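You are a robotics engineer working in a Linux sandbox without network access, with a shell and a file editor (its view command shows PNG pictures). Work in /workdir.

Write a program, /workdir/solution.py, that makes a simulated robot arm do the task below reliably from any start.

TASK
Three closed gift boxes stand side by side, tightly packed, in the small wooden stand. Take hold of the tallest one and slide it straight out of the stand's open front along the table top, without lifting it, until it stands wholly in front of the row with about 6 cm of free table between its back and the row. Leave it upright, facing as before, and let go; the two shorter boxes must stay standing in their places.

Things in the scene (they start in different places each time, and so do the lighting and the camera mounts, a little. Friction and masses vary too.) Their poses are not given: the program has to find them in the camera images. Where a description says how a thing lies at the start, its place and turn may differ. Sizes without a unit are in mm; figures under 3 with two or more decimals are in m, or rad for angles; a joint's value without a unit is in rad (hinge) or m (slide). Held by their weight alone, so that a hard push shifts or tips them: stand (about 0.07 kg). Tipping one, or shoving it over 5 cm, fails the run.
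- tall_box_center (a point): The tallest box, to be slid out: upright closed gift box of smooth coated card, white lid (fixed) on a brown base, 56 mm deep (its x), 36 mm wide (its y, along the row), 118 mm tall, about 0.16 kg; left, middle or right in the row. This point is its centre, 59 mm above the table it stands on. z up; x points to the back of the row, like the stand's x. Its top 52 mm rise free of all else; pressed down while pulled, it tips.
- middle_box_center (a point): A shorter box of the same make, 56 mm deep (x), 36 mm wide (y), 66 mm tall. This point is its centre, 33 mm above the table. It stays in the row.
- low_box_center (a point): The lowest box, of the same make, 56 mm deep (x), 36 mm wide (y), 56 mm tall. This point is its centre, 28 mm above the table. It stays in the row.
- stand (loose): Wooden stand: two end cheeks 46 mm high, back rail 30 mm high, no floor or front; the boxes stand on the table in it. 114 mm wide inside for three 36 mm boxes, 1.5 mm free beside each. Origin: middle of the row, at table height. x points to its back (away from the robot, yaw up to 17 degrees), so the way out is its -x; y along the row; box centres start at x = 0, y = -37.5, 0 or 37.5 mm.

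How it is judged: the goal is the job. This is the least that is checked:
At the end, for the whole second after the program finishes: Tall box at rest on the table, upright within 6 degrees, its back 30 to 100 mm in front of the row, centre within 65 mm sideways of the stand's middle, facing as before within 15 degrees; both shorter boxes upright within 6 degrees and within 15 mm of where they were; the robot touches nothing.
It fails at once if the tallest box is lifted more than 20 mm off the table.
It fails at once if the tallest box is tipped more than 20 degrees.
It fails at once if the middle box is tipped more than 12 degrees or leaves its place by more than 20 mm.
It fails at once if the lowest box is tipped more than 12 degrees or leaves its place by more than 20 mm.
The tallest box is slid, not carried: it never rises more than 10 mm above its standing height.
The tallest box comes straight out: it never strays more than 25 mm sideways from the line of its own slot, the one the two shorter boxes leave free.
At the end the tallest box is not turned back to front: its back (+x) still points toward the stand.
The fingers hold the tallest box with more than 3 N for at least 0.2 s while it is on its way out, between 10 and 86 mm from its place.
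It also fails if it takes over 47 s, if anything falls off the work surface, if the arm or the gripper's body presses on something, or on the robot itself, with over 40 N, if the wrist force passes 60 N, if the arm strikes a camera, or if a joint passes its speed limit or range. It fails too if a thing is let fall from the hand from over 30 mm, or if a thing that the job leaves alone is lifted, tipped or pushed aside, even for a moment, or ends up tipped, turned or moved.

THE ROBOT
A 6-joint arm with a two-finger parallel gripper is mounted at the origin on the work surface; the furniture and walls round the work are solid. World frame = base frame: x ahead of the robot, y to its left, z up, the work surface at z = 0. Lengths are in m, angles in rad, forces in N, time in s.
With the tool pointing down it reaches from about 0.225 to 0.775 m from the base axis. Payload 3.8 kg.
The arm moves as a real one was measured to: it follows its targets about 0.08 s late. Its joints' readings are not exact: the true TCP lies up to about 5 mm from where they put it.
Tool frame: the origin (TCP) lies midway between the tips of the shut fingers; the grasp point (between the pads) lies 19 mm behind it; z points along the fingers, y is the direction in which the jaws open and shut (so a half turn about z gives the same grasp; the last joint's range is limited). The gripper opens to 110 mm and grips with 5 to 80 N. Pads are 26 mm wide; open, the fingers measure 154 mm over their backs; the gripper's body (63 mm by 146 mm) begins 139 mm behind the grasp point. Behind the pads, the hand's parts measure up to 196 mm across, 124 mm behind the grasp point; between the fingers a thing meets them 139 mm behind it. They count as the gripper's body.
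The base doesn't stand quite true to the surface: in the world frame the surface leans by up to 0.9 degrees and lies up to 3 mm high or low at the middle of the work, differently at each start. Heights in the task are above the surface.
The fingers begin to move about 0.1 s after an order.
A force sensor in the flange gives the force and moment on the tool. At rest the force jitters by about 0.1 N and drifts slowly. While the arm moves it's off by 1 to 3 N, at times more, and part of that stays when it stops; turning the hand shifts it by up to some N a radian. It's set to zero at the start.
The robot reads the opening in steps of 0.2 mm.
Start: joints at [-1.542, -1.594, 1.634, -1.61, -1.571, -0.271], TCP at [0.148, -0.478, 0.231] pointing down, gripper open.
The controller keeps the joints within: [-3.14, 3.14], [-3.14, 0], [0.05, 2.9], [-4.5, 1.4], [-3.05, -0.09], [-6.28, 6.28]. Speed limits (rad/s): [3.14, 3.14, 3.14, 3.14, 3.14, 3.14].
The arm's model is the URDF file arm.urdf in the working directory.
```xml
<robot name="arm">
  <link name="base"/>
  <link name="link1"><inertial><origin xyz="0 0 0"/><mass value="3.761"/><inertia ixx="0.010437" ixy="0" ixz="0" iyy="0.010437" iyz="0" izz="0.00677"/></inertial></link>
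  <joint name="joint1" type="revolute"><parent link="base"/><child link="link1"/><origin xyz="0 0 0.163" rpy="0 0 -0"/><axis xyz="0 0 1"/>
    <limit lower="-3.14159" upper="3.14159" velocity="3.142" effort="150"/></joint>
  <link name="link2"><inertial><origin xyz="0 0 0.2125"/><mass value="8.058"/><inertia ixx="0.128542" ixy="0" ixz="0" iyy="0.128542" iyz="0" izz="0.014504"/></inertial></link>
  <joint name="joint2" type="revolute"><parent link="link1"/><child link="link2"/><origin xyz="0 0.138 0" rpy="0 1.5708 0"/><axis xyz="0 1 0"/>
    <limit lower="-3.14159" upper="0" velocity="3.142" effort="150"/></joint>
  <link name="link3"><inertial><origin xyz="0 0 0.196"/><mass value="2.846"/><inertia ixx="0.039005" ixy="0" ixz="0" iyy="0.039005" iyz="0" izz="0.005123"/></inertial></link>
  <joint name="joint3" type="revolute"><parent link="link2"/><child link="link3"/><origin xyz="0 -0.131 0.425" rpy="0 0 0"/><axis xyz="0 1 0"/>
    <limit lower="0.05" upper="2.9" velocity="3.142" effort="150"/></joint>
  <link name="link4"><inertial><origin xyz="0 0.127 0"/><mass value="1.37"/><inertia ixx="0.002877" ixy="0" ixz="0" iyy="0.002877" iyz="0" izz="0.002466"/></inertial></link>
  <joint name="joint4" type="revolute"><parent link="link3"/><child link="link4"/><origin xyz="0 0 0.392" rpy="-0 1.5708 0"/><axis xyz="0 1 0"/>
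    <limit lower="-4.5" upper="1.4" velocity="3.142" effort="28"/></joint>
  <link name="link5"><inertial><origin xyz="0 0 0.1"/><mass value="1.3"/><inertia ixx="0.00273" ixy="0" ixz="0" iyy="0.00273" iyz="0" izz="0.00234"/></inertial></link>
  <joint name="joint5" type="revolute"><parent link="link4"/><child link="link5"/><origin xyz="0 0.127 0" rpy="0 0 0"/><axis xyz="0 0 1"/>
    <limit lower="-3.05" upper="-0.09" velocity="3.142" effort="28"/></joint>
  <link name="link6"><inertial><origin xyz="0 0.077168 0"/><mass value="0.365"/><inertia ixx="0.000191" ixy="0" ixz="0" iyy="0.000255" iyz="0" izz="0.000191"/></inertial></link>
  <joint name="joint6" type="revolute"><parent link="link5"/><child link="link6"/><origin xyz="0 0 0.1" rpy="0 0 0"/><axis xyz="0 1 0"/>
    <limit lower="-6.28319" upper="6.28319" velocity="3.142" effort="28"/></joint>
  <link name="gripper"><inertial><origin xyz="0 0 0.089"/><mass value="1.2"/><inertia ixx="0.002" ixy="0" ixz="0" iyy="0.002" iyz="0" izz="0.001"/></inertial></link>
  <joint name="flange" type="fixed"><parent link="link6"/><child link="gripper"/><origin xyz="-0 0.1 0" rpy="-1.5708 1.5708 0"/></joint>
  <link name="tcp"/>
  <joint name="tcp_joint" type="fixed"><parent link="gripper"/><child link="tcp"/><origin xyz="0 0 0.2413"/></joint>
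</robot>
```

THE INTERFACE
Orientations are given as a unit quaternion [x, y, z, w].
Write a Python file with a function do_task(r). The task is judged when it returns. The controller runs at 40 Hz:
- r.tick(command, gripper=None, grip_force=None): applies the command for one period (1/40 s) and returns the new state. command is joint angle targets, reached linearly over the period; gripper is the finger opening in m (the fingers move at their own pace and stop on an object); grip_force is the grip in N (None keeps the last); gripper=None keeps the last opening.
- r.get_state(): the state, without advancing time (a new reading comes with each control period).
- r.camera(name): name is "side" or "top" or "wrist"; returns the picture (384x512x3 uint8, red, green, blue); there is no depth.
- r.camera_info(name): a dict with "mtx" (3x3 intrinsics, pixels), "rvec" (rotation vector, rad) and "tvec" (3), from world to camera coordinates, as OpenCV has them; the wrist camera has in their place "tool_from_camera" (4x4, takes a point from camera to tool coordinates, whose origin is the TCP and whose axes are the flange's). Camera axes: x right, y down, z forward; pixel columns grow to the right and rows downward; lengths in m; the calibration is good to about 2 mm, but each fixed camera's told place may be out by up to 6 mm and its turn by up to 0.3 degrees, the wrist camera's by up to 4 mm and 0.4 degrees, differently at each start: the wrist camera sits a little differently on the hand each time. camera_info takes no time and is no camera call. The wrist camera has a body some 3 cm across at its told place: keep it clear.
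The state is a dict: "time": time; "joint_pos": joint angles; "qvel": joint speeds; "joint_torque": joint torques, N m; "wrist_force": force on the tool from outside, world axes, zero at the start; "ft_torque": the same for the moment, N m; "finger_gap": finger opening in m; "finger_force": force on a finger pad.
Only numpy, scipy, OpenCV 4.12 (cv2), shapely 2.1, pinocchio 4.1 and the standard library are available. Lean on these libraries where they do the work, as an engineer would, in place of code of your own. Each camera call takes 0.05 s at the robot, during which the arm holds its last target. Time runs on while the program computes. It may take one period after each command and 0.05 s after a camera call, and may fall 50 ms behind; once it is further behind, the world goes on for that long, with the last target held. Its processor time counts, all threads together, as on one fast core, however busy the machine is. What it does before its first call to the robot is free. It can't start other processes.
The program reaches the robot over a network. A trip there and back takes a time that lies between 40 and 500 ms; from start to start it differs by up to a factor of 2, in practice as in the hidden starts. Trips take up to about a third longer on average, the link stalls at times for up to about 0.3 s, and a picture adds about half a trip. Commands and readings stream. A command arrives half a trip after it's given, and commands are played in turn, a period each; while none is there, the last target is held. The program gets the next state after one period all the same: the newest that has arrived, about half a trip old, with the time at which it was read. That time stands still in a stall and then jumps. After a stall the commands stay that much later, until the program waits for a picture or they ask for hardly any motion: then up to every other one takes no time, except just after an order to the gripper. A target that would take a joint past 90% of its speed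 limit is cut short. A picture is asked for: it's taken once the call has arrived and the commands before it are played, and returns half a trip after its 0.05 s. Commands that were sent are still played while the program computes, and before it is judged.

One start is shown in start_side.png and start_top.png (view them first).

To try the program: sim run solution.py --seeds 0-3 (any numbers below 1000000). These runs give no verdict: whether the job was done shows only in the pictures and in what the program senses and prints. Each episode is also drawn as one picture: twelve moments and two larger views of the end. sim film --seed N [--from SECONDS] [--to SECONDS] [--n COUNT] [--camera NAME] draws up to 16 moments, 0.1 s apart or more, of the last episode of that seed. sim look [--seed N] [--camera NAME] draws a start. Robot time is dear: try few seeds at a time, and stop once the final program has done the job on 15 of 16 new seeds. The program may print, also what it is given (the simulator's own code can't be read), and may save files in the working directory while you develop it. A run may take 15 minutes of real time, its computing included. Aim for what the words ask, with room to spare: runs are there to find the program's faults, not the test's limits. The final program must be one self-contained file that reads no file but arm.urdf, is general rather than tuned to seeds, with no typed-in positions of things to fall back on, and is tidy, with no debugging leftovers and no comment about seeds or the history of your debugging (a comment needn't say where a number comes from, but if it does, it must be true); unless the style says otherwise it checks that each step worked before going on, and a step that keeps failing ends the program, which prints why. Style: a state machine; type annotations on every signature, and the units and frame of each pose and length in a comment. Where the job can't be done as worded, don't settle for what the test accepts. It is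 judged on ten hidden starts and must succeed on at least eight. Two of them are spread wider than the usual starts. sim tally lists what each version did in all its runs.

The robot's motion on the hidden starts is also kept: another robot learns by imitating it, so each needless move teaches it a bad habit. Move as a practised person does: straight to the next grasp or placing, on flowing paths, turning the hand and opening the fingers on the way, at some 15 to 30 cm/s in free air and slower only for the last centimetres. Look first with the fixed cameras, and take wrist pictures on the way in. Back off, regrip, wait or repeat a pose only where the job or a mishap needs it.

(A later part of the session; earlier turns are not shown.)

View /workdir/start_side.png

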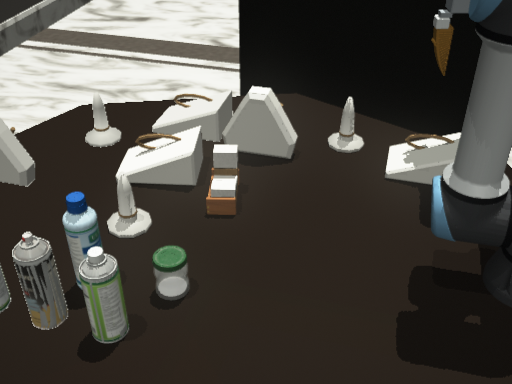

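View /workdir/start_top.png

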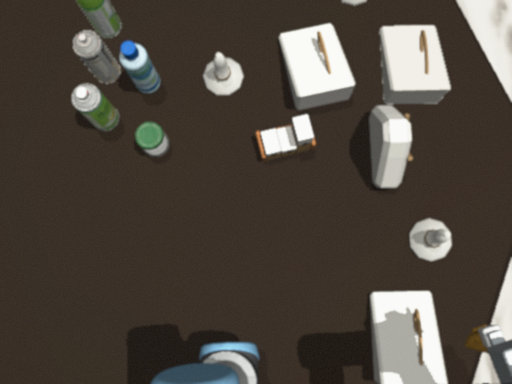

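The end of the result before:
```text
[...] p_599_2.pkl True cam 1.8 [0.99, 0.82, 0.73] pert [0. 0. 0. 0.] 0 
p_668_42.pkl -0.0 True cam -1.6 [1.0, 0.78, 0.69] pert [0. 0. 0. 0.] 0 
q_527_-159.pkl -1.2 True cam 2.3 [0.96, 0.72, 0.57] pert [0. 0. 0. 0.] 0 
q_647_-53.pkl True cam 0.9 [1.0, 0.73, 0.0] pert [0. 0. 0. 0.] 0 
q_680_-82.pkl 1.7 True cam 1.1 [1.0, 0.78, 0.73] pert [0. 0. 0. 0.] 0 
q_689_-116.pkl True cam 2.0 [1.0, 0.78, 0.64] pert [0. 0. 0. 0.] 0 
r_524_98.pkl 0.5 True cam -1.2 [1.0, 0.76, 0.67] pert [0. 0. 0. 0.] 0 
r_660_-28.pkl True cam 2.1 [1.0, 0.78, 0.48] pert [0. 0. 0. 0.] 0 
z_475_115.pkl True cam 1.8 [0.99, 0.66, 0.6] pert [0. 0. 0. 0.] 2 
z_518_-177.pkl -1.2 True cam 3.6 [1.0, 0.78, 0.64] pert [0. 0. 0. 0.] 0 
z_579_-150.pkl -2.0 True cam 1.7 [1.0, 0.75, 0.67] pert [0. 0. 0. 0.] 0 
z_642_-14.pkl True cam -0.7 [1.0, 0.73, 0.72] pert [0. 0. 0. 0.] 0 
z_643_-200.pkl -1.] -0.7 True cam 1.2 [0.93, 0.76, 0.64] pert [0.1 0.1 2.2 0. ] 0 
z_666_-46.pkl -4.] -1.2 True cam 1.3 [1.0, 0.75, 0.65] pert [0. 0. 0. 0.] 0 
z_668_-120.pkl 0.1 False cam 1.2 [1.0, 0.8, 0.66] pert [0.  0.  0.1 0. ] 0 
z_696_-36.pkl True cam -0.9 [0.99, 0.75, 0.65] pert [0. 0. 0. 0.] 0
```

```bash
cd /workdir; sim run solution.py --seeds 2000-2007 > o1.txt; sim run solution.py --seeds 2008-2015 > o2.txt; cat o1.txt o2.txt | grep -v -e drawn -e printed: | sed 's/(forces.*limit)//'; python - <<'E'
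import re,cv2,numpy as np
P=re.findall(r'picture: (\S+)',open('o1.txt').read()+open('o2.txt').read());print(len(P))
T=[]
for p in P:
    I=cv2.imread(p);T.append(np.vstack([cv2.resize(I[675:1000,130:520],(390,325)),cv2.resize(I[490:620,960:1130],(195,150)).repeat(1,0)[:, :195].copy() if 0 else np.hstack([cv2.resize(I[500:620,360:520],(195,146)),cv2.resize(I[500:620,960:1120],(195,146))])]))
cv2.imwrite('a.png',np.vstack([np.hstack(T[i:i+4]) for i in range(0,len(T),4)]))
E
sim tally
```

View /workdir/a.png

```bash
cd /workdir; cat solution.py
```

```text
seed 2000: ran (10.02 s, 0.2 s of it while the program computed)
  peaks : {'wrist_N': 2.82, 'joint_speed': 0.21}
    Done: 61 mm of free table between the tall box and the row.
seed 2001: ran (9.42 s, 0.15 s of it while the program computed)
  peaks : {'wrist_N': 4.85, 'joint_speed': 0.21}
    Done: 61 mm of free table between the tall box and the row.
seed 2002: ran (9.82 s, 0.21 s of it while the program computed)
  peaks : {'wrist_N': 4.04, 'joint_speed': 0.21}
    Done: 60 mm of free table between the tall box and the row.
seed 2003: ran (9.99 s, 0.21 s of it while the program computed)
  peaks : {'wrist_N': 4.85, 'joint_speed': 0.19}
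    Done: 60 mm of free table between the tall box and the row.
seed 2004: ran (9.02 s, 0.2 s of it while the program computed)
  peaks : {'wrist_N': 4.76, 'joint_speed': 0.19}
    Done: 61 mm of free table between the tall box and the row.
seed 2005: ran (9.24 s, 0.13 s of it while the program computed)
  peaks : {'wrist_N': 3.14, 'joint_speed': 0.21}
    Done: 60 mm of free table between the tall box and the row.
seed 2006: ran (9.71 s, 0.15 s of it while the program computed)
  peaks : {'wrist_N': 3.21, 'joint_speed': 0.21}
    Done: 61 mm of free table between the tall box and the row.
seed 2007: ran (9.85 s, 0.14 s of it while the program computed)
  peaks : {'wrist_N': 3.28, 'joint_speed': 0.2}
    Done: 60 mm of free table between the tall box and the row.
8 run
seed 2008: ran (9.52 s, 0.13 s of it while the program computed)
  peaks : {'wrist_N': 2.81, 'joint_speed': 0.23}
    Done: 60 mm of free table between the tall box and the row.
seed 2009: ran (9.19 s, 0.15 s of it while the program computed)
  peaks : {'wrist_N': 2.29, 'joint_speed': 0.2}
    Done: 60 mm of free table between the tall box and the row.
seed 2010: ran (9.6 s, 0.16 s of it while the program computed)
  peaks : {'wrist_N': 2.68, 'joint_speed': 0.21}
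    Done: 60 mm of free table between the tall box and the row.
seed 2011: ran (9.21 s, 0.16 s of it while the program computed)
  peaks : {'wrist_N': 3.43, 'joint_speed': 0.21}
    Done: 60 mm of free table between the tall box and the row.
seed 2012: ran (9.1 s, 0.2 s of it while the program computed)
  peaks : {'wrist_N': 2.63, 'joint_speed': 0.19}
    Done: 61 mm of free table between the tall box and the row.
seed 2013: ran (9.17 s, 0.14 s of it while the program computed)
  peaks : {'wrist_N': 3.94, 'joint_speed': 0.19}
    Done: 60 mm of free table between the tall box and the row.
seed 2014: ran (9.58 s, 0.2 s of it while the program computed)
  peaks : {'wrist_N': 4.91, 'joint_speed': 0.19}
    Done: 59 mm of free table between the tall box and the row.
seed 2015: ran (9.37 s, 0.2 s of it while the program computed)
  peaks : {'wrist_N': 4.49, 'joint_speed': 0.22}
    Done: 59 mm of free table between the tall box and the row.
8 run
16
version 1, grab.py: 4 runs, on seeds 0-3; peak wrist force 0 N, highest fall 0 mm, largest shift of a thing to be left alone 0 mm
version 2, hov.py: 4 runs, on seeds 1-4; peak wrist force 1 N, highest fall 0 mm, largest shift of a thing to be left alone 0 mm
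version 3, dev.py: 3 runs, on seeds 0-2; peak wrist force 19 N, highest fall 0 mm, largest shift of a thing to be left alone 0 mm
version 4, dev.py: 4 runs, on seeds 3-6; peak wrist force 4 N, highest fall 0 mm, largest shift of a thing to be left alone 0 mm
version 5, dev.py: 2 runs, on seeds 116,188; peak wrist force 5 N, highest fall 0 mm, largest shift of a thing to be left alone 0 mm
version 6, dev.py: 1 runs, on seeds 7; peak wrist force 2 N, highest fall 0 mm, largest shift of a thing to be left alone 0 mm
version 7, dev.py: 8 runs, on seeds 1000-1007; peak wrist force 6 N, highest fall 0 mm, largest shift of a thing to be left alone 0 mm
version 8, solution.py as it stands: 16 runs, on seeds 2000-2015; peak wrist force 5 N, highest fall 0 mm, largest shift of a thing to be left alone 0 mm
```

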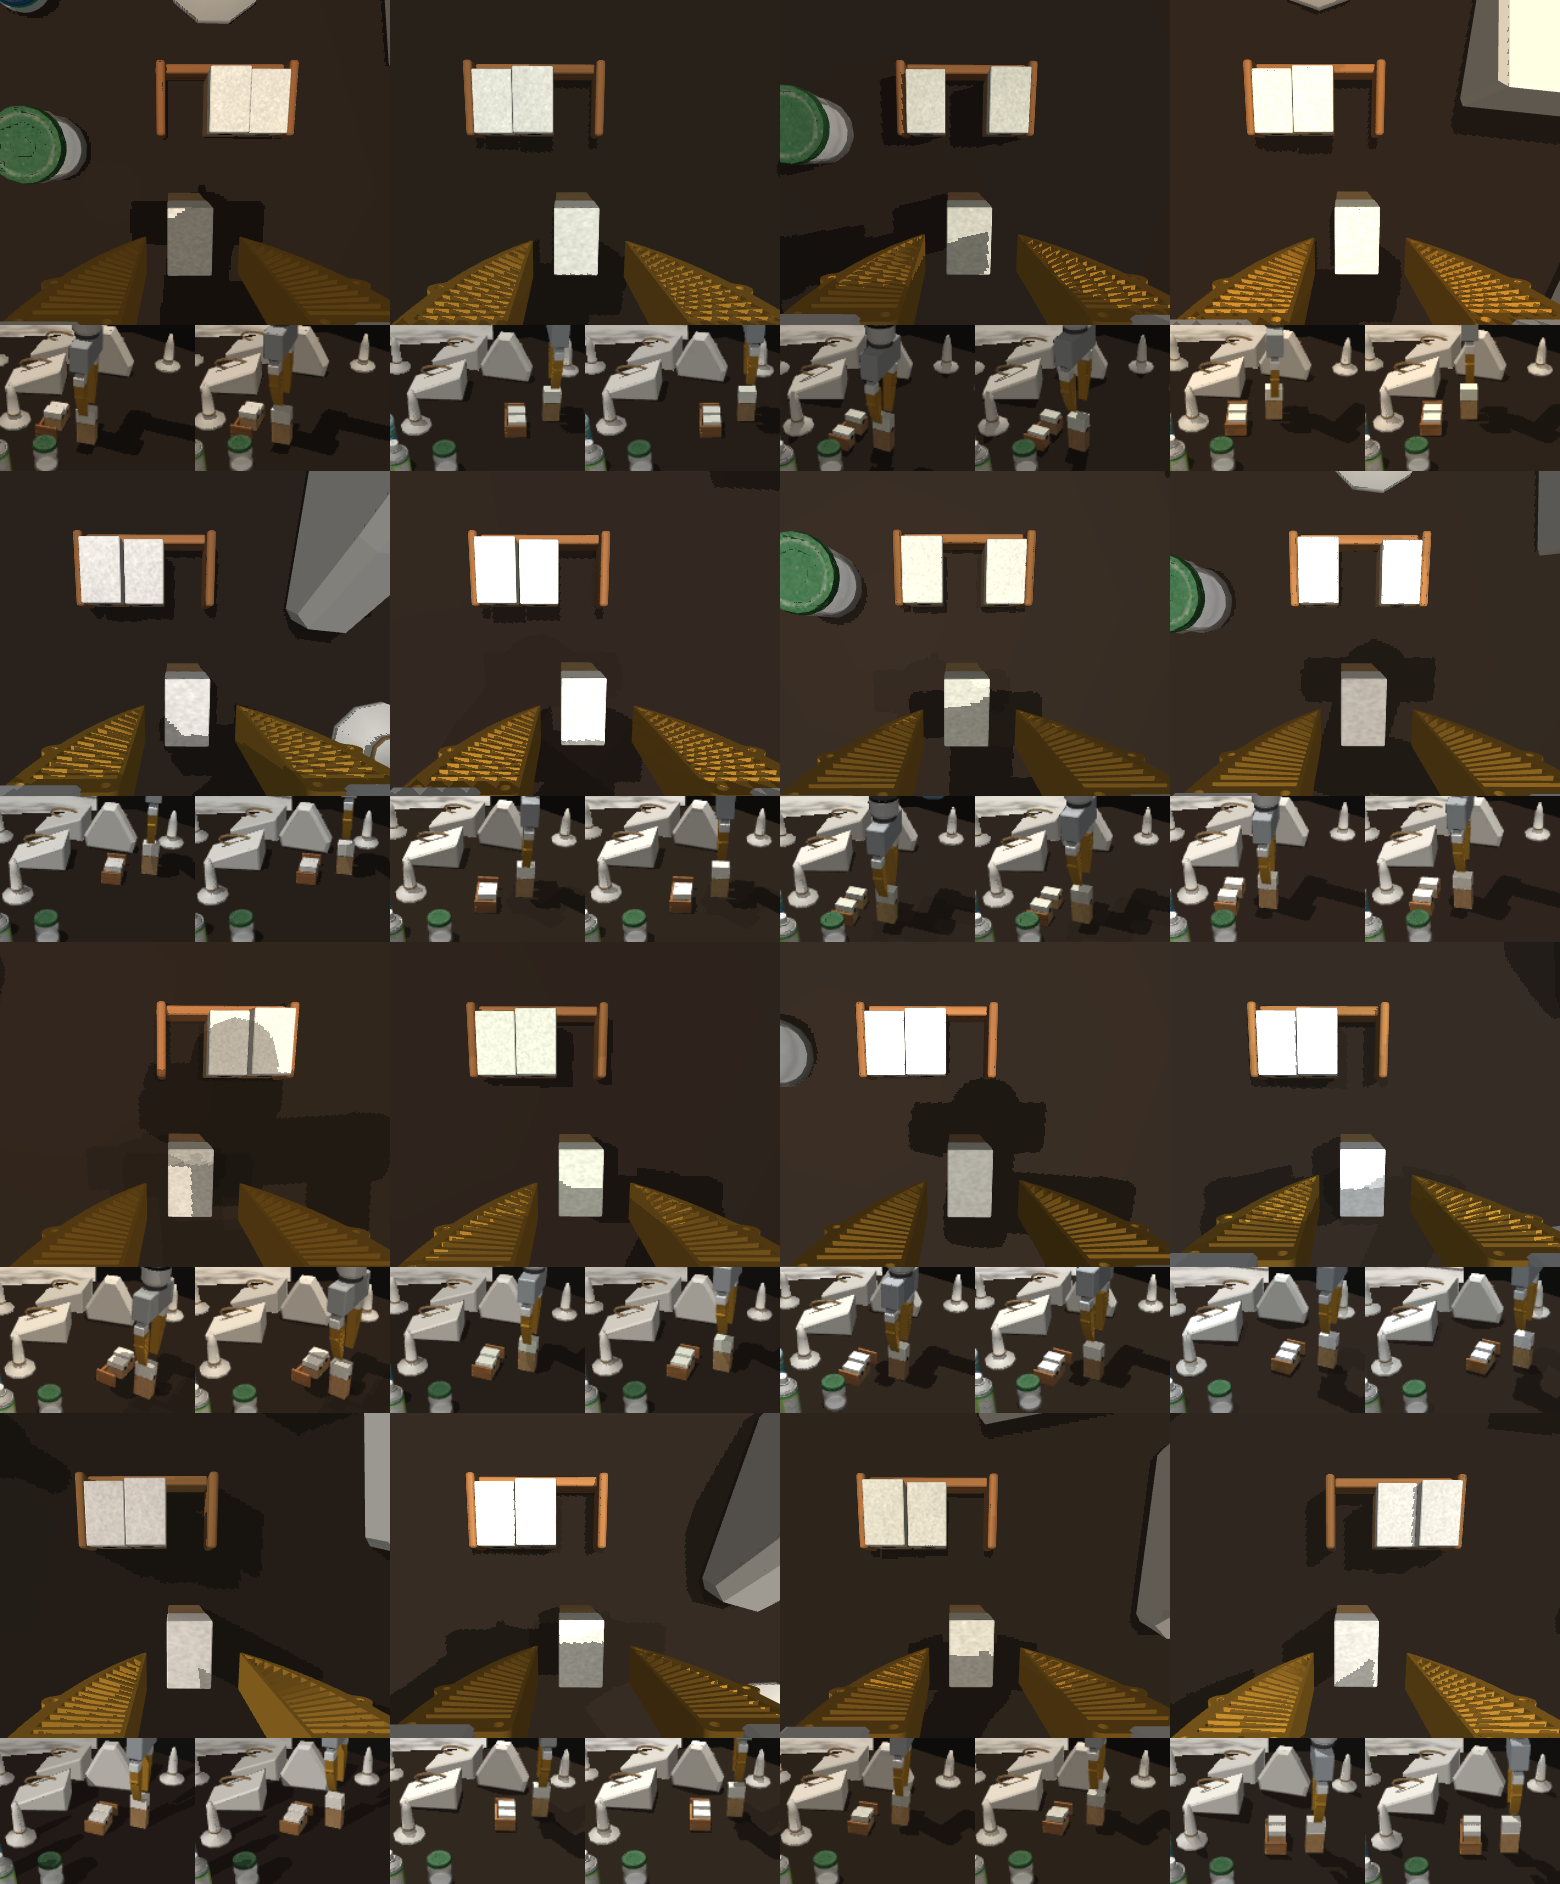

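```text
"""Slide the tallest of three gift boxes straight out of its stand.

Units are m, rad, N and s; image positions are in pixels (column, row).
A pose named a_from_b is a 4x4 matrix that takes points from frame b to frame a.

Frames:
  world   the robot's base: x ahead, y left, z up.
  row     the stand: origin mid-row on the table, x to its back, y along the row, z up.
  tool    origin at the TCP, z along the fingers, y along the jaws' travel.
  camera  x right, y down, z forward.
"""
from __future__ import annotations

import itertools
from collections import Counter, deque
from dataclasses import dataclass
from enum import Enum, auto
from typing import Any, Callable, Iterable

import cv2
import numpy as np
import pinocchio as pin
from scipy.ndimage import map_coordinates
from scipy.optimize import least_squares
from scipy.spatial.transform import Rotation

Array = np.ndarray
Reading = dict[str, Any]     # one state of the robot
Heights = tuple[float, ...]  # m, the boxes' heights in the order of rising row y

# The things (m, row frame).
BOX_DEPTH, BOX_WIDTH, SLOT_PITCH = 0.056, 0.036, 0.0375
TALL, MIDDLE, LOW = 0.118, 0.066, 0.056
LID_SHARE = 0.35  # of a box's height
STAND_BLOCKS = np.array([  # lowest and highest corner of the two cheeks and the rail
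    [[-0.028, 0.057, 0.0], [0.037, 0.064, 0.046]],
    [[-0.028, -0.064, 0.0], [0.037, -0.057, 0.046]],
    [[0.030, -0.057, 0.0], [0.037, 0.057, 0.030]]])

# The job (m, row frame; heights are the TCP's above the table).
FREE_TABLE = 0.060                 # wanted between the tall box's back and the row
FREE_TABLE_TOLERANCE = 0.015
NEIGHBOUR_TOLERANCE = 0.008        # how far a shorter box may seem to have moved
TABLE_HEIGHT_TOLERANCE = 0.018     # how far from world z = 0 the table may seem to be
LOOK_X = (-0.045, -0.065, -0.085)  # TCP x for each try: the wrist camera is then over the lids
CLEAR_HEIGHT = TALL + 0.032
GRASP_HEIGHT = MIDDLE + 0.012
ROW_FROM_TOOL_AXES = np.diag([-1.0, 1.0, -1.0])  # fingers down, jaws along the row

# The hand and its motion.
PERIOD = 1 / 40          # s
OPENING = 0.064          # m
GRIP_FORCE = 30.0        # N
FREE_SPEED = 0.28        # m/s
NEAR_SPEED = 0.12        # m/s
SLIDE_SPEED = 0.06       # m/s
TABLE_TOUCH = 0.5        # N, downward: keeps the box on the table, too light to tip it
ARM_STIFFNESS = 14e3     # N/m, of the held box pressed on the table
MAX_FOLLOW = 0.004       # m the hand may rise or sink to follow the table
BLOCKED_FORCE = 15.0     # N of change at the wrist that means the hand has met something
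ANSWER_TIME = 3.0        # s allowed for a reading to show that an order was carried out
MAX_TRIES = 3


class StepFailed(Exception):
    """A step's check did not pass; the message says why."""


class JobFailed(Exception):
    """Something went wrong that another try cannot mend; the message says what."""


# ---------------------------------------------------------------- geometry

def make_pose(rotation: Array, position: Array | list[float]) -> Array:
    """4x4 pose from a 3x3 rotation and a position (m)."""
    return pin.SE3(rotation, np.asarray(position, float)).homogeneous


def upright_pose(yaw: float, position: Array) -> Array:
    """4x4 pose turned by yaw (rad) about z, at a position (m)."""
    return make_pose(Rotation.from_euler("z", yaw).as_matrix(), position)


def transform(a_from_b: Array, points: Array) -> Array:
    """Points (m) taken from frame b to frame a."""
    return points @ a_from_b[:3, :3].T + a_from_b[:3, 3]


@dataclass
class View:
    """A picture and the camera that took it."""
    image: Array              # RGB
    mtx: Array                # intrinsics, pixels
    world_from_camera: Array  # pose, m

    def project(self, points: Array) -> Array:
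        """Pixels of world points (m)."""
        scaled = transform(np.linalg.inv(self.world_from_camera), points) @ self.mtx.T
        return scaled[..., :2] / scaled[..., 2:]

    def rays(self, pixels: Array) -> Array:
        """World directions of the lines of sight through pixels."""
        to_world = self.world_from_camera[:3, :3] @ np.linalg.inv(self.mtx)
        return pixels @ to_world[:, :2].T + to_world[:, 2]

    def level_offset(self, point: Array, shift: Array) -> Array:
        """Level world offset (m) that moves a world point's image by shift (pixels)."""
        eye, ray = self.world_from_camera[:3, 3], self.rays(self.project(point) + shift)
        return eye + ray * (point[2] - eye[2]) / ray[2] - point


@dataclass
class Row:
    """The stand and its boxes, as a model that can be compared with pictures."""
    world_from_row: Array  # pose, m
    heights: Heights
    tall_x: float = 0.0    # m, row x of the tall box's centre

    @property
    def tall_slot(self) -> int:
        return self.heights.index(max(self.heights))

    def lid_centre(self, slot: int) -> Array:
        """Middle of a box's top (m, row frame)."""
        x = self.tall_x if slot == self.tall_slot else 0.0
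        return np.array([x, (slot - 1) * SLOT_PITCH, self.heights[slot]])

    def blocks(self) -> Array:
        """Lowest and highest corner (m, row frame) of each block; the first three are lids."""
        lids, bases = [], []
        for slot in range(3):
            x, y, top = self.lid_centre(slot)
            low, high = [x - BOX_DEPTH / 2, y - BOX_WIDTH / 2], [x + BOX_DEPTH / 2, y + BOX_WIDTH / 2]
            seam = top * (1 - LID_SHARE)
            lids.append([[*low, seam], [*high, top]])
            bases.append([[*low, 0.0], [*high, seam]])
        return np.concatenate([lids, bases, STAND_BLOCKS])

    def shifted_to_match(self, view: View, shift: Array) -> Row:
        """The row moved along the table so that its image moves by shift (pixels)."""
        pose = self.world_from_row.copy()
        pose[:3, 3] += view.level_offset(transform(pose, np.array([0.0, 0.0, MIDDLE])), shift)
        return Row(pose, self.heights, self.tall_x)

    def seen_at(self, view: View, pixels: Array) -> tuple[Array, Array]:
        """For each of N pixels: whether it shows a white lid, and whether a brown part."""
        eye = transform(np.linalg.inv(self.world_from_row), view.world_from_camera[:3, 3])
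        rays = (view.rays(pixels) @ self.world_from_row[:3, :3]).T.astype(np.float32, order="C")
        rays[rays == 0] = 1e-9
        planes = (self.blocks() - eye).astype(np.float32)[..., None] / rays
        enter, leave = planes.min(axis=1).max(axis=1), planes.max(axis=1).min(axis=1)
        enter[enter > leave] = np.inf
        lid, brown = enter[:3].min(axis=0), enter[3:].min(axis=0)
        return lid < brown, np.isfinite(brown) & (brown <= lid)


def best(matches: Iterable[tuple[float, Row]]) -> tuple[float, Row]:
    """The (score, row) with the highest score."""
    return max(matches, key=lambda match: match[0])


# ---------------------------------------------------------------- fixed cameras

def colour_maps(image: Array) -> Array:
    """Two channels in 0..1: how white and how wood-brown each pixel is."""
    red, green, blue = cv2.split(image.astype(np.float32))
    saturation = cv2.cvtColor(image, cv2.COLOR_RGB2HSV)[..., 1].astype(np.float32) / 255
    white = np.clip((blue - 60) / 40, 0, 1) * np.clip((0.4 - saturation) / 0.15, 0, 1)
    brown = np.clip((red - blue - 25) / 20, 0, 1) * np.clip((saturation - 0.3) / 0.12, 0, 1)
    return cv2.merge([white, brown * (red > green)])


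def render(view: View, row: Row) -> tuple[Array, Array]:
    """The colour maps that the row would give, and the pixel of their top left corner."""
    corners = np.array([c for block in row.blocks() for c in itertools.product(*block.T)])
    pixels = view.project(transform(row.world_from_row, corners))
    low, high = pixels.min(axis=0).astype(int) - 4, pixels.max(axis=0).astype(int) + 6
    grid = np.dstack(np.meshgrid(np.arange(low[0], high[0]), np.arange(low[1], high[1])))
    maps = np.stack(row.seen_at(view, grid.reshape(-1, 2)), axis=1).reshape(grid.shape)
    return cv2.GaussianBlur(maps.astype(np.float32), (0, 0), 0.8), low


def best_shift(maps: Array, template: Array, corner: Array, reach: int,
               method: int) -> tuple[float, Array]:
    """Best score of a template within reach (pixels) of its corner, and the shift (pixels)."""
    size = (template.shape[1] + 2 * reach, template.shape[0] + 2 * reach)
    window = cv2.warpAffine(maps, np.c_[np.eye(2), reach - corner], size)
    _, score, _, place = cv2.minMaxLoc(cv2.matchTemplate(window, template, method))
    return score, np.array(place) - reach


def likeliest_row(top: View, top_maps: Array, side: View, side_maps: Array) -> tuple[float, Row]:
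    """The best place, yaw and box order for the row, and its score (up to 1) in the top picture."""

    def match_top(row: Row, reach: int = 6) -> tuple[float, Row]:
        score, shift = best_shift(top_maps, *render(top, row), reach, cv2.TM_CCOEFF_NORMED)
        return score, row.shifted_to_match(top, shift)

    def match_both(row: Row) -> tuple[float, Row]:
        score, row = match_top(row)
        return score + best_shift(side_maps, *render(side, row), 12, cv2.TM_CCOEFF_NORMED)[0], row

    def turned(row: Row, angle: float) -> Row:
        return Row(row.world_from_row @ upright_pose(angle, np.zeros(3)), row.heights)

    eye, axis = top.world_from_camera[:3, 3], top.world_from_camera[:3, 2]
    even_row = Row(upright_pose(0.0, eye - axis * eye[2] / axis[2]), (MIDDLE,) * 3)
    whole_picture = max(top.image.shape) // 2
    _, row = best(match_top(turned(even_row, yaw), whole_picture) for yaw in np.radians([-24, -12, 0, 12, 24]))
    _, row = best(match_top(turned(row, yaw)) for yaw in np.radians([-8, -4, 0, 4, 8]))
    _, row = best(match_both(Row(row.world_from_row, heights))
                  for heights in itertools.permutations((TALL, MIDDLE, LOW)))
    return best(match_top(turned(row, yaw)) for yaw in np.radians(np.arange(-6, 7, 1.5)))


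def locate_row(top: View, side: View) -> Row:
    """The row to about a centimetre. A doubtful match is blanked out to look for a better one."""
    top_maps, side_maps = colour_maps(top.image), colour_maps(side.image)
    matches = []
    for _ in range(4):
        score, row = likeliest_row(top, top_maps, side, side_maps)
        matches.append((score, row))
        if score > 0.78:
            break
        template, corner = render(top, row)
        cv2.rectangle(top_maps, corner.tolist(), (corner + template.shape[1::-1]).tolist(), 0, cv2.FILLED)
    score, row = best(matches)
    if score < 0.7:
        raise StepFailed(f"nothing in the top picture looks like the row (best match {score:.2f})")
    return row


# ---------------------------------------------------------------- wrist camera

def lid_outline(view: View, row: Row, slots: list[int]) -> tuple[Array, Array]:
    """Points (m, row frame) on the lids' top edges where white should meet a darker ground,
    and the edges' outward unit normals in the picture."""
    corners = np.array([[1, 1, 0], [-1, 1, 0], [-1, -1, 0], [1, -1, 0]]) * [BOX_DEPTH, BOX_WIDTH, 0] / 2
    rim, along = [], []
    for start, end in zip(corners, np.roll(corners, -1, axis=0)):
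        length = np.linalg.norm(end - start)
        for distance in np.arange(0.002, length - 0.001, 0.0015):
            along.append((end - start) / length)
            rim.append(start + distance * along[-1])
    points = np.concatenate([row.lid_centre(slot) + rim for slot in slots])
    pixels = view.project(transform(row.world_from_row, points))
    ahead = view.project(transform(row.world_from_row, points + 1e-3 * np.tile(along, (len(slots), 1))))
    normals = (ahead - pixels)[:, ::-1] * [-1, 1]
    normals /= np.linalg.norm(normals, axis=1, keepdims=True)
    inside, border, outside = (row.seen_at(view, pixels + step * normals)[0] for step in (-2.5, 0.5, 2.5))
    keep = inside & ~border & ~outside
    return points[keep], normals[keep]


def match_outline(view: View, row: Row, slots: list[int], reach: int) -> tuple[float, Array]:
    """Score (0..1) and shift (pixels) at which the lids' outline lies best on the picture's edges."""
    blue = cv2.GaussianBlur(view.image[..., 2].astype(np.float32), (0, 0), 1.2)
    fall = -cv2.merge(list(np.gradient(blue)[::-1]))
    fall /= np.linalg.norm(fall, axis=2, keepdims=True) + 3
    points, normals = lid_outline(view, row, slots)
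    pixels = np.rint(view.project(transform(row.world_from_row, points))).astype(int)
    corner = pixels.min(axis=0)
    columns, rows = (pixels - corner).T
    template = np.zeros((rows.max() + 1, columns.max() + 1, 2), np.float32)
    template[rows, columns] = normals / len(normals)
    return best_shift(fall, template, corner, reach, cv2.TM_CCORR)


def find_edges(channel: Array, pixels: Array, normals: Array, reach: int) -> tuple[Array, Array]:
    """Distance (pixels) along each normal to the sharpest fall in a channel, and which are clear."""
    steps = np.arange(-reach - 2, reach + 2.01, 0.25)
    samples = pixels[:, None] + steps[:, None] * normals[:, None]
    profile = map_coordinates(channel, [samples[..., 1], samples[..., 0]], order=1, mode="nearest")
    fall, steps = np.clip(profile[:, :-8] - profile[:, 8:], 0, None), steps[4:-4]
    contrast = fall / (np.abs(profile[:, :-8]) + 20)
    weights = fall ** 2 * (np.abs(steps - steps[contrast.argmax(axis=1), None]) <= 1.5)
    return weights @ steps / (weights.sum(axis=1) + 1e-9), contrast.max(axis=1) > 0.1


def centre_on_fingers(image: Array, mtx: Array, tool_from_camera: Array, gap: float) -> Array:
    """The camera's pose (m, tool frame), moved along tool y to agree with the two fingertips,
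    which stand gap (m) apart and evenly about the TCP."""
    view = View(image, mtx, tool_from_camera)
    yellow = image[..., 1].astype(np.float32) - image[..., 2]
    shifts = []
    for side in (1.0, -1.0):
        tip_edge = np.array([[x, side * gap / 2, 0.0] for x in np.linspace(-0.005, 0.005, 11)])
        pixels = view.project(tip_edge)
        inward = view.project(tip_edge - [0.0, side * 1e-3, 0.0]) - pixels  # pixels per mm
        scale = np.linalg.norm(inward, axis=1, keepdims=True)
        distances, clear = find_edges(yellow, pixels, inward / scale, 9)
        if clear.sum() < 6:
            raise StepFailed("a fingertip is not visible in the wrist picture")
        shifts.append(side * np.median(distances[clear]) / scale.mean() * 1e-3)
    if abs(shifts[0] - shifts[1]) > 0.004:
        raise StepFailed("the fingertips in the wrist picture do not agree with the opening")
    return make_pose(np.eye(3), [0.0, np.mean(shifts), 0.0]) @ tool_from_camera


def fit_row(view: View, guess: Row) -> tuple[float, Row]:
    """Fit the row's full pose to the lids' edges; also gives the share of the outline that fits,
    or zero if the pose found does not stand on the table."""
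    slots = [0, 1, 2]
    guess = guess.shifted_to_match(view, match_outline(view, guess, slots, 35)[1])
    blue = view.image[..., 2].astype(np.float32)
    # Unknowns: shift (m) and turn (rad) in the row frame, and the spread of white (pixels).
< truncated lines 308-312 >
    def misfit(x: Array, points: Array, normals: Array, edges: Array) -> Array:
        across = ((view.project(transform(pose_for(x), points)) - edges) * normals).sum(axis=1)
        return np.r_[across + x[6], edge_noise * x / expected]

    x = np.zeros(7)
    for reach in (6, 3, 2, 1):
        points, normals = lid_outline(view, Row(pose_for(x), guess.heights, guess.tall_x), slots)
        pixels = view.project(transform(pose_for(x), points))
        distances, clear = find_edges(blue, pixels, normals, reach)
        edges = pixels + distances[:, None] * normals
        fit = least_squares(misfit, x, args=(points[clear], normals[clear], edges[clear]),
                            loss="soft_l1", f_scale=edge_noise, x_scale=expected, max_nfev=6)
        x = fit.x
    on_table = abs(pose_for(x)[2, 3]) < TABLE_HEIGHT_TOLERANCE
    share = np.sum(np.abs(fit.fun[:-7]) < edge_noise) / len(points) if on_table else 0.0
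    return float(share), Row(pose_for(x), guess.heights, guess.tall_x)


def refine_row(view: View, guess: Row) -> Row:
    """The row to about a millimetre. The orders that keep the tall box's slot are tried first."""
    orders = sorted(itertools.permutations(guess.heights), key=lambda order: order[guess.tall_slot] != TALL)
    fits = []
    for group in (orders[:2], orders[2:]):
        fits += [fit_row(view, Row(guess.world_from_row, order, guess.tall_x)) for order in group]
        share, row = best(fits)
        if share > 0.9:
            break
    if share < 0.8:
        raise StepFailed(f"only {share:.0%} of the lids' outline fits the wrist picture")
    return row


def measure_offset(view: View, row: Row, slot: int) -> Array:
    """How far (m, row frame) a box's lid is from where the model has it."""
    score, shift = match_outline(view, row, [slot], 20)
    if score < 0.5:
        raise JobFailed(f"the {row.heights[slot] * 1e3:.0f} mm box is not seen upright near its place")
    lid = transform(row.world_from_row, row.lid_centre(slot))
    return view.level_offset(lid, shift) @ row.world_from_row[:3, :3]


# ---------------------------------------------------------------- the arm

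def progress(distance: float, speed: float, ramp: float) -> Array:
    """Share of a distance (m) covered after each period, at no more than speed (m/s),
    with a smooth start and stop of ramp (s) each."""
    duration = max(distance / speed, ramp) + ramp
    times = (np.arange(np.ceil(duration / PERIOD)) + 0.5) * PERIOD
    rate = 1 - np.cos(np.pi * np.clip(np.minimum(times, duration - times) / ramp, 0, 1))
    return np.cumsum(rate) / rate.sum()


class Arm:
    """Streams tool poses to the robot. Readings lag behind the orders by a trip over the link."""

    def __init__(self, robot: Any) -> None:
        self.model = pin.buildModelFromUrdf("arm.urdf")
        self.data = self.model.createData()
        self.tcp = self.model.getFrameId("tcp")
        self.robot = robot
        self.reading: Reading = robot.get_state()
        self.target = np.array(self.reading["joint_pos"])  # rad, the last joint target sent
        self.forces = deque([self.reading["wrist_force"]], maxlen=4)  # N, the newest readings

    def tool_pose(self, joints: Array) -> Array:
        """world_from_tool (m) at joint angles (rad)."""
        pin.framesForwardKinematics(self.model, self.data, joints)
        return self.data.oMf[self.tcp].homogeneous

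    @property
    def pose(self) -> Array:
        """The last world_from_tool (m) sent."""
        return self.tool_pose(self.target)

    @property
    def force(self) -> Array:
        """The newest force on the tool (N, world axes)."""
        return np.asarray(self.reading["wrist_force"])

    @property
    def mean_force(self) -> Array:
        """The mean of the last few forces on the tool (N, world axes)."""
        return np.mean(self.forces, axis=0)

    @property
    def position(self) -> Array:
        """The TCP (m, world frame) by the newest reading."""
        return self.tool_pose(np.asarray(self.reading["joint_pos"]))[:3, 3]

    def step_to(self, world_from_tool: Array, opening: float | None = None) -> None:
        """Send one period's pose (m), close to the last one, and a finger opening (m)."""
        joints = self.target
        for _ in range(10):
            error = pin.log6(np.linalg.inv(self.tool_pose(joints)) @ world_from_tool).vector
            if np.linalg.norm(error) < 1e-6:
                break
            jacobian = pin.computeFrameJacobian(self.model, self.data, joints, self.tcp)
            joints = joints + np.linalg.solve(jacobian, error)
        else:
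            raise StepFailed("the pose is out of the arm's reach")
        if np.any(joints < self.model.lowerPositionLimit) or np.any(joints > self.model.upperPositionLimit):
            raise StepFailed("the pose is outside a joint's range")
        self.target = joints
        self.reading = self.robot.tick(joints, opening, None if opening is None else GRIP_FORCE)
        self.forces.append(self.reading["wrist_force"])

    def move_to(self, world_from_tool: Array, speed: float, ramp: float,
                opening: float | None = None, guarded: bool = False) -> None:
        """Move straight to a pose (m) at speed (m/s), turning the hand and setting the
        opening (m) on the way. A guarded move stops if the hand meets something."""
        start, free_force = self.pose, self.force
        travel = world_from_tool[:3, 3] - start[:3, 3]
        turn = pin.log3(world_from_tool[:3, :3] @ start[:3, :3].T)
        for share in progress(float(np.linalg.norm(travel)), speed, ramp):
            self.step_to(make_pose(pin.exp3(share * turn) @ start[:3, :3], start[:3, 3] + share * travel), opening)
            opening = None
            if guarded and np.linalg.norm(self.force - free_force) > BLOCKED_FORCE:
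                raise StepFailed("the hand met something on its way")

    def wait_until(self, done: Callable[[], bool], failure: str) -> None:
        """Hold still until the readings pass a test."""
        for _ in range(int(ANSWER_TIME / PERIOD)):
            if done():
                return
            self.step_to(self.pose)
        raise StepFailed(failure)

    def fixed_view(self, name: str) -> View:
        info = self.robot.camera_info(name)
        camera_from_world = make_pose(pin.exp3(np.asarray(info["rvec"], float)), info["tvec"])
        return View(self.robot.camera(name), np.asarray(info["mtx"]), np.linalg.inv(camera_from_world))

    def wrist_picture(self) -> Array:
        """A wrist picture, taken where the moves sent so far end."""
        image = self.robot.camera("wrist")
        self.reading = self.robot.get_state()
        self.wait_until(lambda: np.linalg.norm(self.position - self.pose[:3, 3]) < 0.002,
                        "the arm did not reach its target")
        return image


class TableFollower:
    """Learns the table's lean during the slide, so that the box is neither carried nor pressed.

    Travel is the distance slid (m); rise is the hand's height above the planned line (m).
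    Each late force reading is paired with the rise ordered for the place where it was read,
    so the link's delay does not make the hand hunt.
    """

    def __init__(self) -> None:
        self.ordered = [(0.0, 0.0)]  # (travel, rise) sent
        self.felt = [(0.0, 0.0)]     # (travel, rise at which the table bears just the box)

    def feel(self, travel: float, upward_force: float) -> None:
        """Take in the force (N) on the hand, read at a travel (m)."""
        rise = np.interp(travel, *np.transpose(self.ordered))
        self.felt.append((travel, rise + upward_force / ARM_STIFFNESS))

    def order(self, travel: float) -> float:
        """The rise (m) to send for a travel (m), from a line fitted to what was felt lately."""
        places, rises = np.transpose(self.felt)
        places -= places[-1]
        weights = np.exp(places / 0.05)
        level_prior = [0.0, 0.02]  # holds the slope back until some centimetres have been felt
        design = np.vstack([np.c_[weights, weights * places], level_prior])
        height, slope = np.linalg.lstsq(design, np.r_[weights * rises, 0.0], rcond=None)[0]
        wanted = height + slope * (travel - self.felt[-1][0]) - TABLE_TOUCH / ARM_STIFFNESS
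        last = self.ordered[-1][1]
        rise = float(np.clip(last + 0.4 * (wanted - last), -MAX_FOLLOW, MAX_FOLLOW))
        self.ordered.append((travel, rise))
        return rise


# ---------------------------------------------------------------- the job

class State(Enum):
    LOCATE = auto()
    APPROACH = auto()
    AIM = auto()
    GRASP = auto()
    BACK_OFF = auto()
    SLIDE = auto()
    RELEASE = auto()
    CHECK = auto()
    DONE = auto()


class Job:
    """The state machine: each step returns the next state, or raises StepFailed."""

    row: Row                 # known after LOCATE
    tool_from_camera: Array  # pose (m), known after AIM

    def __init__(self, robot: Any) -> None:
        self.arm = Arm(robot)
        self.wrist_info = robot.camera_info("wrist")
        self.failures: Counter[State] = Counter()

    def run(self) -> None:
        # For each state: its step, and the state to go on from if the step fails.
        steps: dict[State, tuple[Callable[[], State], State]] = {
            State.LOCATE: (self.locate, State.LOCATE),
            State.APPROACH: (self.approach, State.APPROACH),
            State.AIM: (self.aim, State.APPROACH),
            State.GRASP: (self.grasp, State.BACK_OFF),
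            State.BACK_OFF: (self.back_off, State.BACK_OFF),
            State.SLIDE: (self.slide, State.RELEASE),
            State.RELEASE: (self.release, State.RELEASE),
            State.CHECK: (self.check, State.APPROACH)}
        state = State.LOCATE
        while state is not State.DONE:
            step, on_failure = steps[state]
            try:
                state = step()
            except StepFailed as why:
                print(f"{state.name} failed: {why}")
                self.failures[state] += 1
                if self.failures[state] == MAX_TRIES:
                    raise JobFailed(f"{state.name} failed {MAX_TRIES} times") from why
                state = on_failure

    def hand_pose(self, x: float, height: float) -> Array:
        """world_from_tool (m) on the tall box's line, at row x (m) and a height (m)."""
        y = self.row.lid_centre(self.row.tall_slot)[1]
        return self.row.world_from_row @ make_pose(ROW_FROM_TOOL_AXES, [x, y, height])

    def row_x(self, point: Array) -> float:
        """Row x (m) of a world point (m)."""
        return float(transform(np.linalg.inv(self.row.world_from_row), point)[0])

    def wrist_view(self, image: Array) -> View:
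        return View(image, self.wrist_info["mtx"], self.arm.pose @ self.tool_from_camera)

    def let_go_and_rise(self) -> None:
        arm = self.arm
        arm.step_to(arm.pose, OPENING)
        arm.wait_until(lambda: arm.reading["finger_gap"] > BOX_WIDTH + 0.004, "the fingers did not open")
        arm.move_to(self.hand_pose(self.row_x(arm.pose[:3, 3]), CLEAR_HEIGHT), FREE_SPEED, 0.35)

    def locate(self) -> State:
        """Find the row with the fixed cameras."""
        self.row = locate_row(self.arm.fixed_view("top"), self.arm.fixed_view("side"))
        return State.APPROACH

    def approach(self) -> State:
        """Go to just above and in front of the tall box, turned to the row, fingers ready."""
        x = self.row.tall_x + LOOK_X[self.failures[State.AIM]]
        self.arm.move_to(self.hand_pose(x, CLEAR_HEIGHT), FREE_SPEED, 0.5, OPENING)
        return State.AIM

    def aim(self) -> State:
        """Measure the row against the fingertips in one wrist picture."""
        image = self.arm.wrist_picture()
        self.tool_from_camera = centre_on_fingers(
            image, self.wrist_info["mtx"], self.wrist_info["tool_from_camera"], self.arm.reading["finger_gap"])
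        self.row = refine_row(self.wrist_view(image), self.row)
        return State.GRASP

    def grasp(self) -> State:
        """Straddle the tall box's free top, as low as the other boxes allow, and grip its sides."""
        arm = self.arm
        arm.move_to(self.hand_pose(self.row.tall_x, GRASP_HEIGHT), NEAR_SPEED, 0.4, guarded=True)
        arm.step_to(arm.pose, 0.0)
        arm.wait_until(lambda: arm.reading["finger_force"] > GRIP_FORCE / 2 or arm.reading["finger_gap"] < 0.01,
                       "the fingers did not close")
        if not self.holds_box():
            raise StepFailed(f"the fingers stopped {arm.reading['finger_gap'] * 1e3:.0f} mm apart")
        return State.SLIDE

    def holds_box(self) -> bool:
        return abs(self.arm.reading["finger_gap"] - BOX_WIDTH) < 0.005

    def back_off(self) -> State:
        self.let_go_and_rise()
        return State.APPROACH

    def slide(self) -> State:
        """Draw the box out along the line of its slot, keeping it lightly on the table."""
        arm, table = self.arm, TableFollower()
        start, zero = self.row.tall_x, arm.mean_force
        distance = start + BOX_DEPTH + FREE_TABLE
        for travel in distance * progress(distance, SLIDE_SPEED, 0.4):
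            if np.linalg.norm(arm.mean_force - zero) > BLOCKED_FORCE:
                raise StepFailed("the box is stuck")
            if not self.holds_box():
                raise StepFailed("the box slipped from the fingers")
            table.feel(start - self.row_x(arm.position), arm.force[2] - zero[2])
            self.row.tall_x = start - travel
            arm.step_to(self.hand_pose(self.row.tall_x, GRASP_HEIGHT + table.order(travel)))
        return State.RELEASE

    def release(self) -> State:
        self.let_go_and_rise()
        return State.CHECK

    def check(self) -> State:
        """See that the shorter boxes stayed and that the tall one stands at its goal."""
        view, tall = self.wrist_view(self.arm.wrist_picture()), self.row.tall_slot
        for slot in {0, 1, 2} - {tall}:
            moved = np.linalg.norm(measure_offset(view, self.row, slot))
            if moved > NEIGHBOUR_TOLERANCE:
                raise JobFailed(f"a shorter box has moved by {moved * 1e3:.0f} mm")
        self.row.tall_x += measure_offset(view, self.row, tall)[0]
        free_table = -self.row.tall_x - BOX_DEPTH
        if free_table > FREE_TABLE + FREE_TABLE_TOLERANCE:
            raise JobFailed(f"the box stands {(free_table - FREE_TABLE) * 1e3:.0f} mm past its goal")
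        if free_table < FREE_TABLE - FREE_TABLE_TOLERANCE:
            raise StepFailed(f"the box stands {(FREE_TABLE - free_table) * 1e3:.0f} mm short of its goal")
        print(f"Done: {free_table * 1e3:.0f} mm of free table between the tall box and the row.")
        return State.DONE


def do_task(r: Any) -> None:
    cv2.setNumThreads(1)
    try:
        Job(r).run()
    except JobFailed as why:
        print(f"Giving up: {why}.")
```

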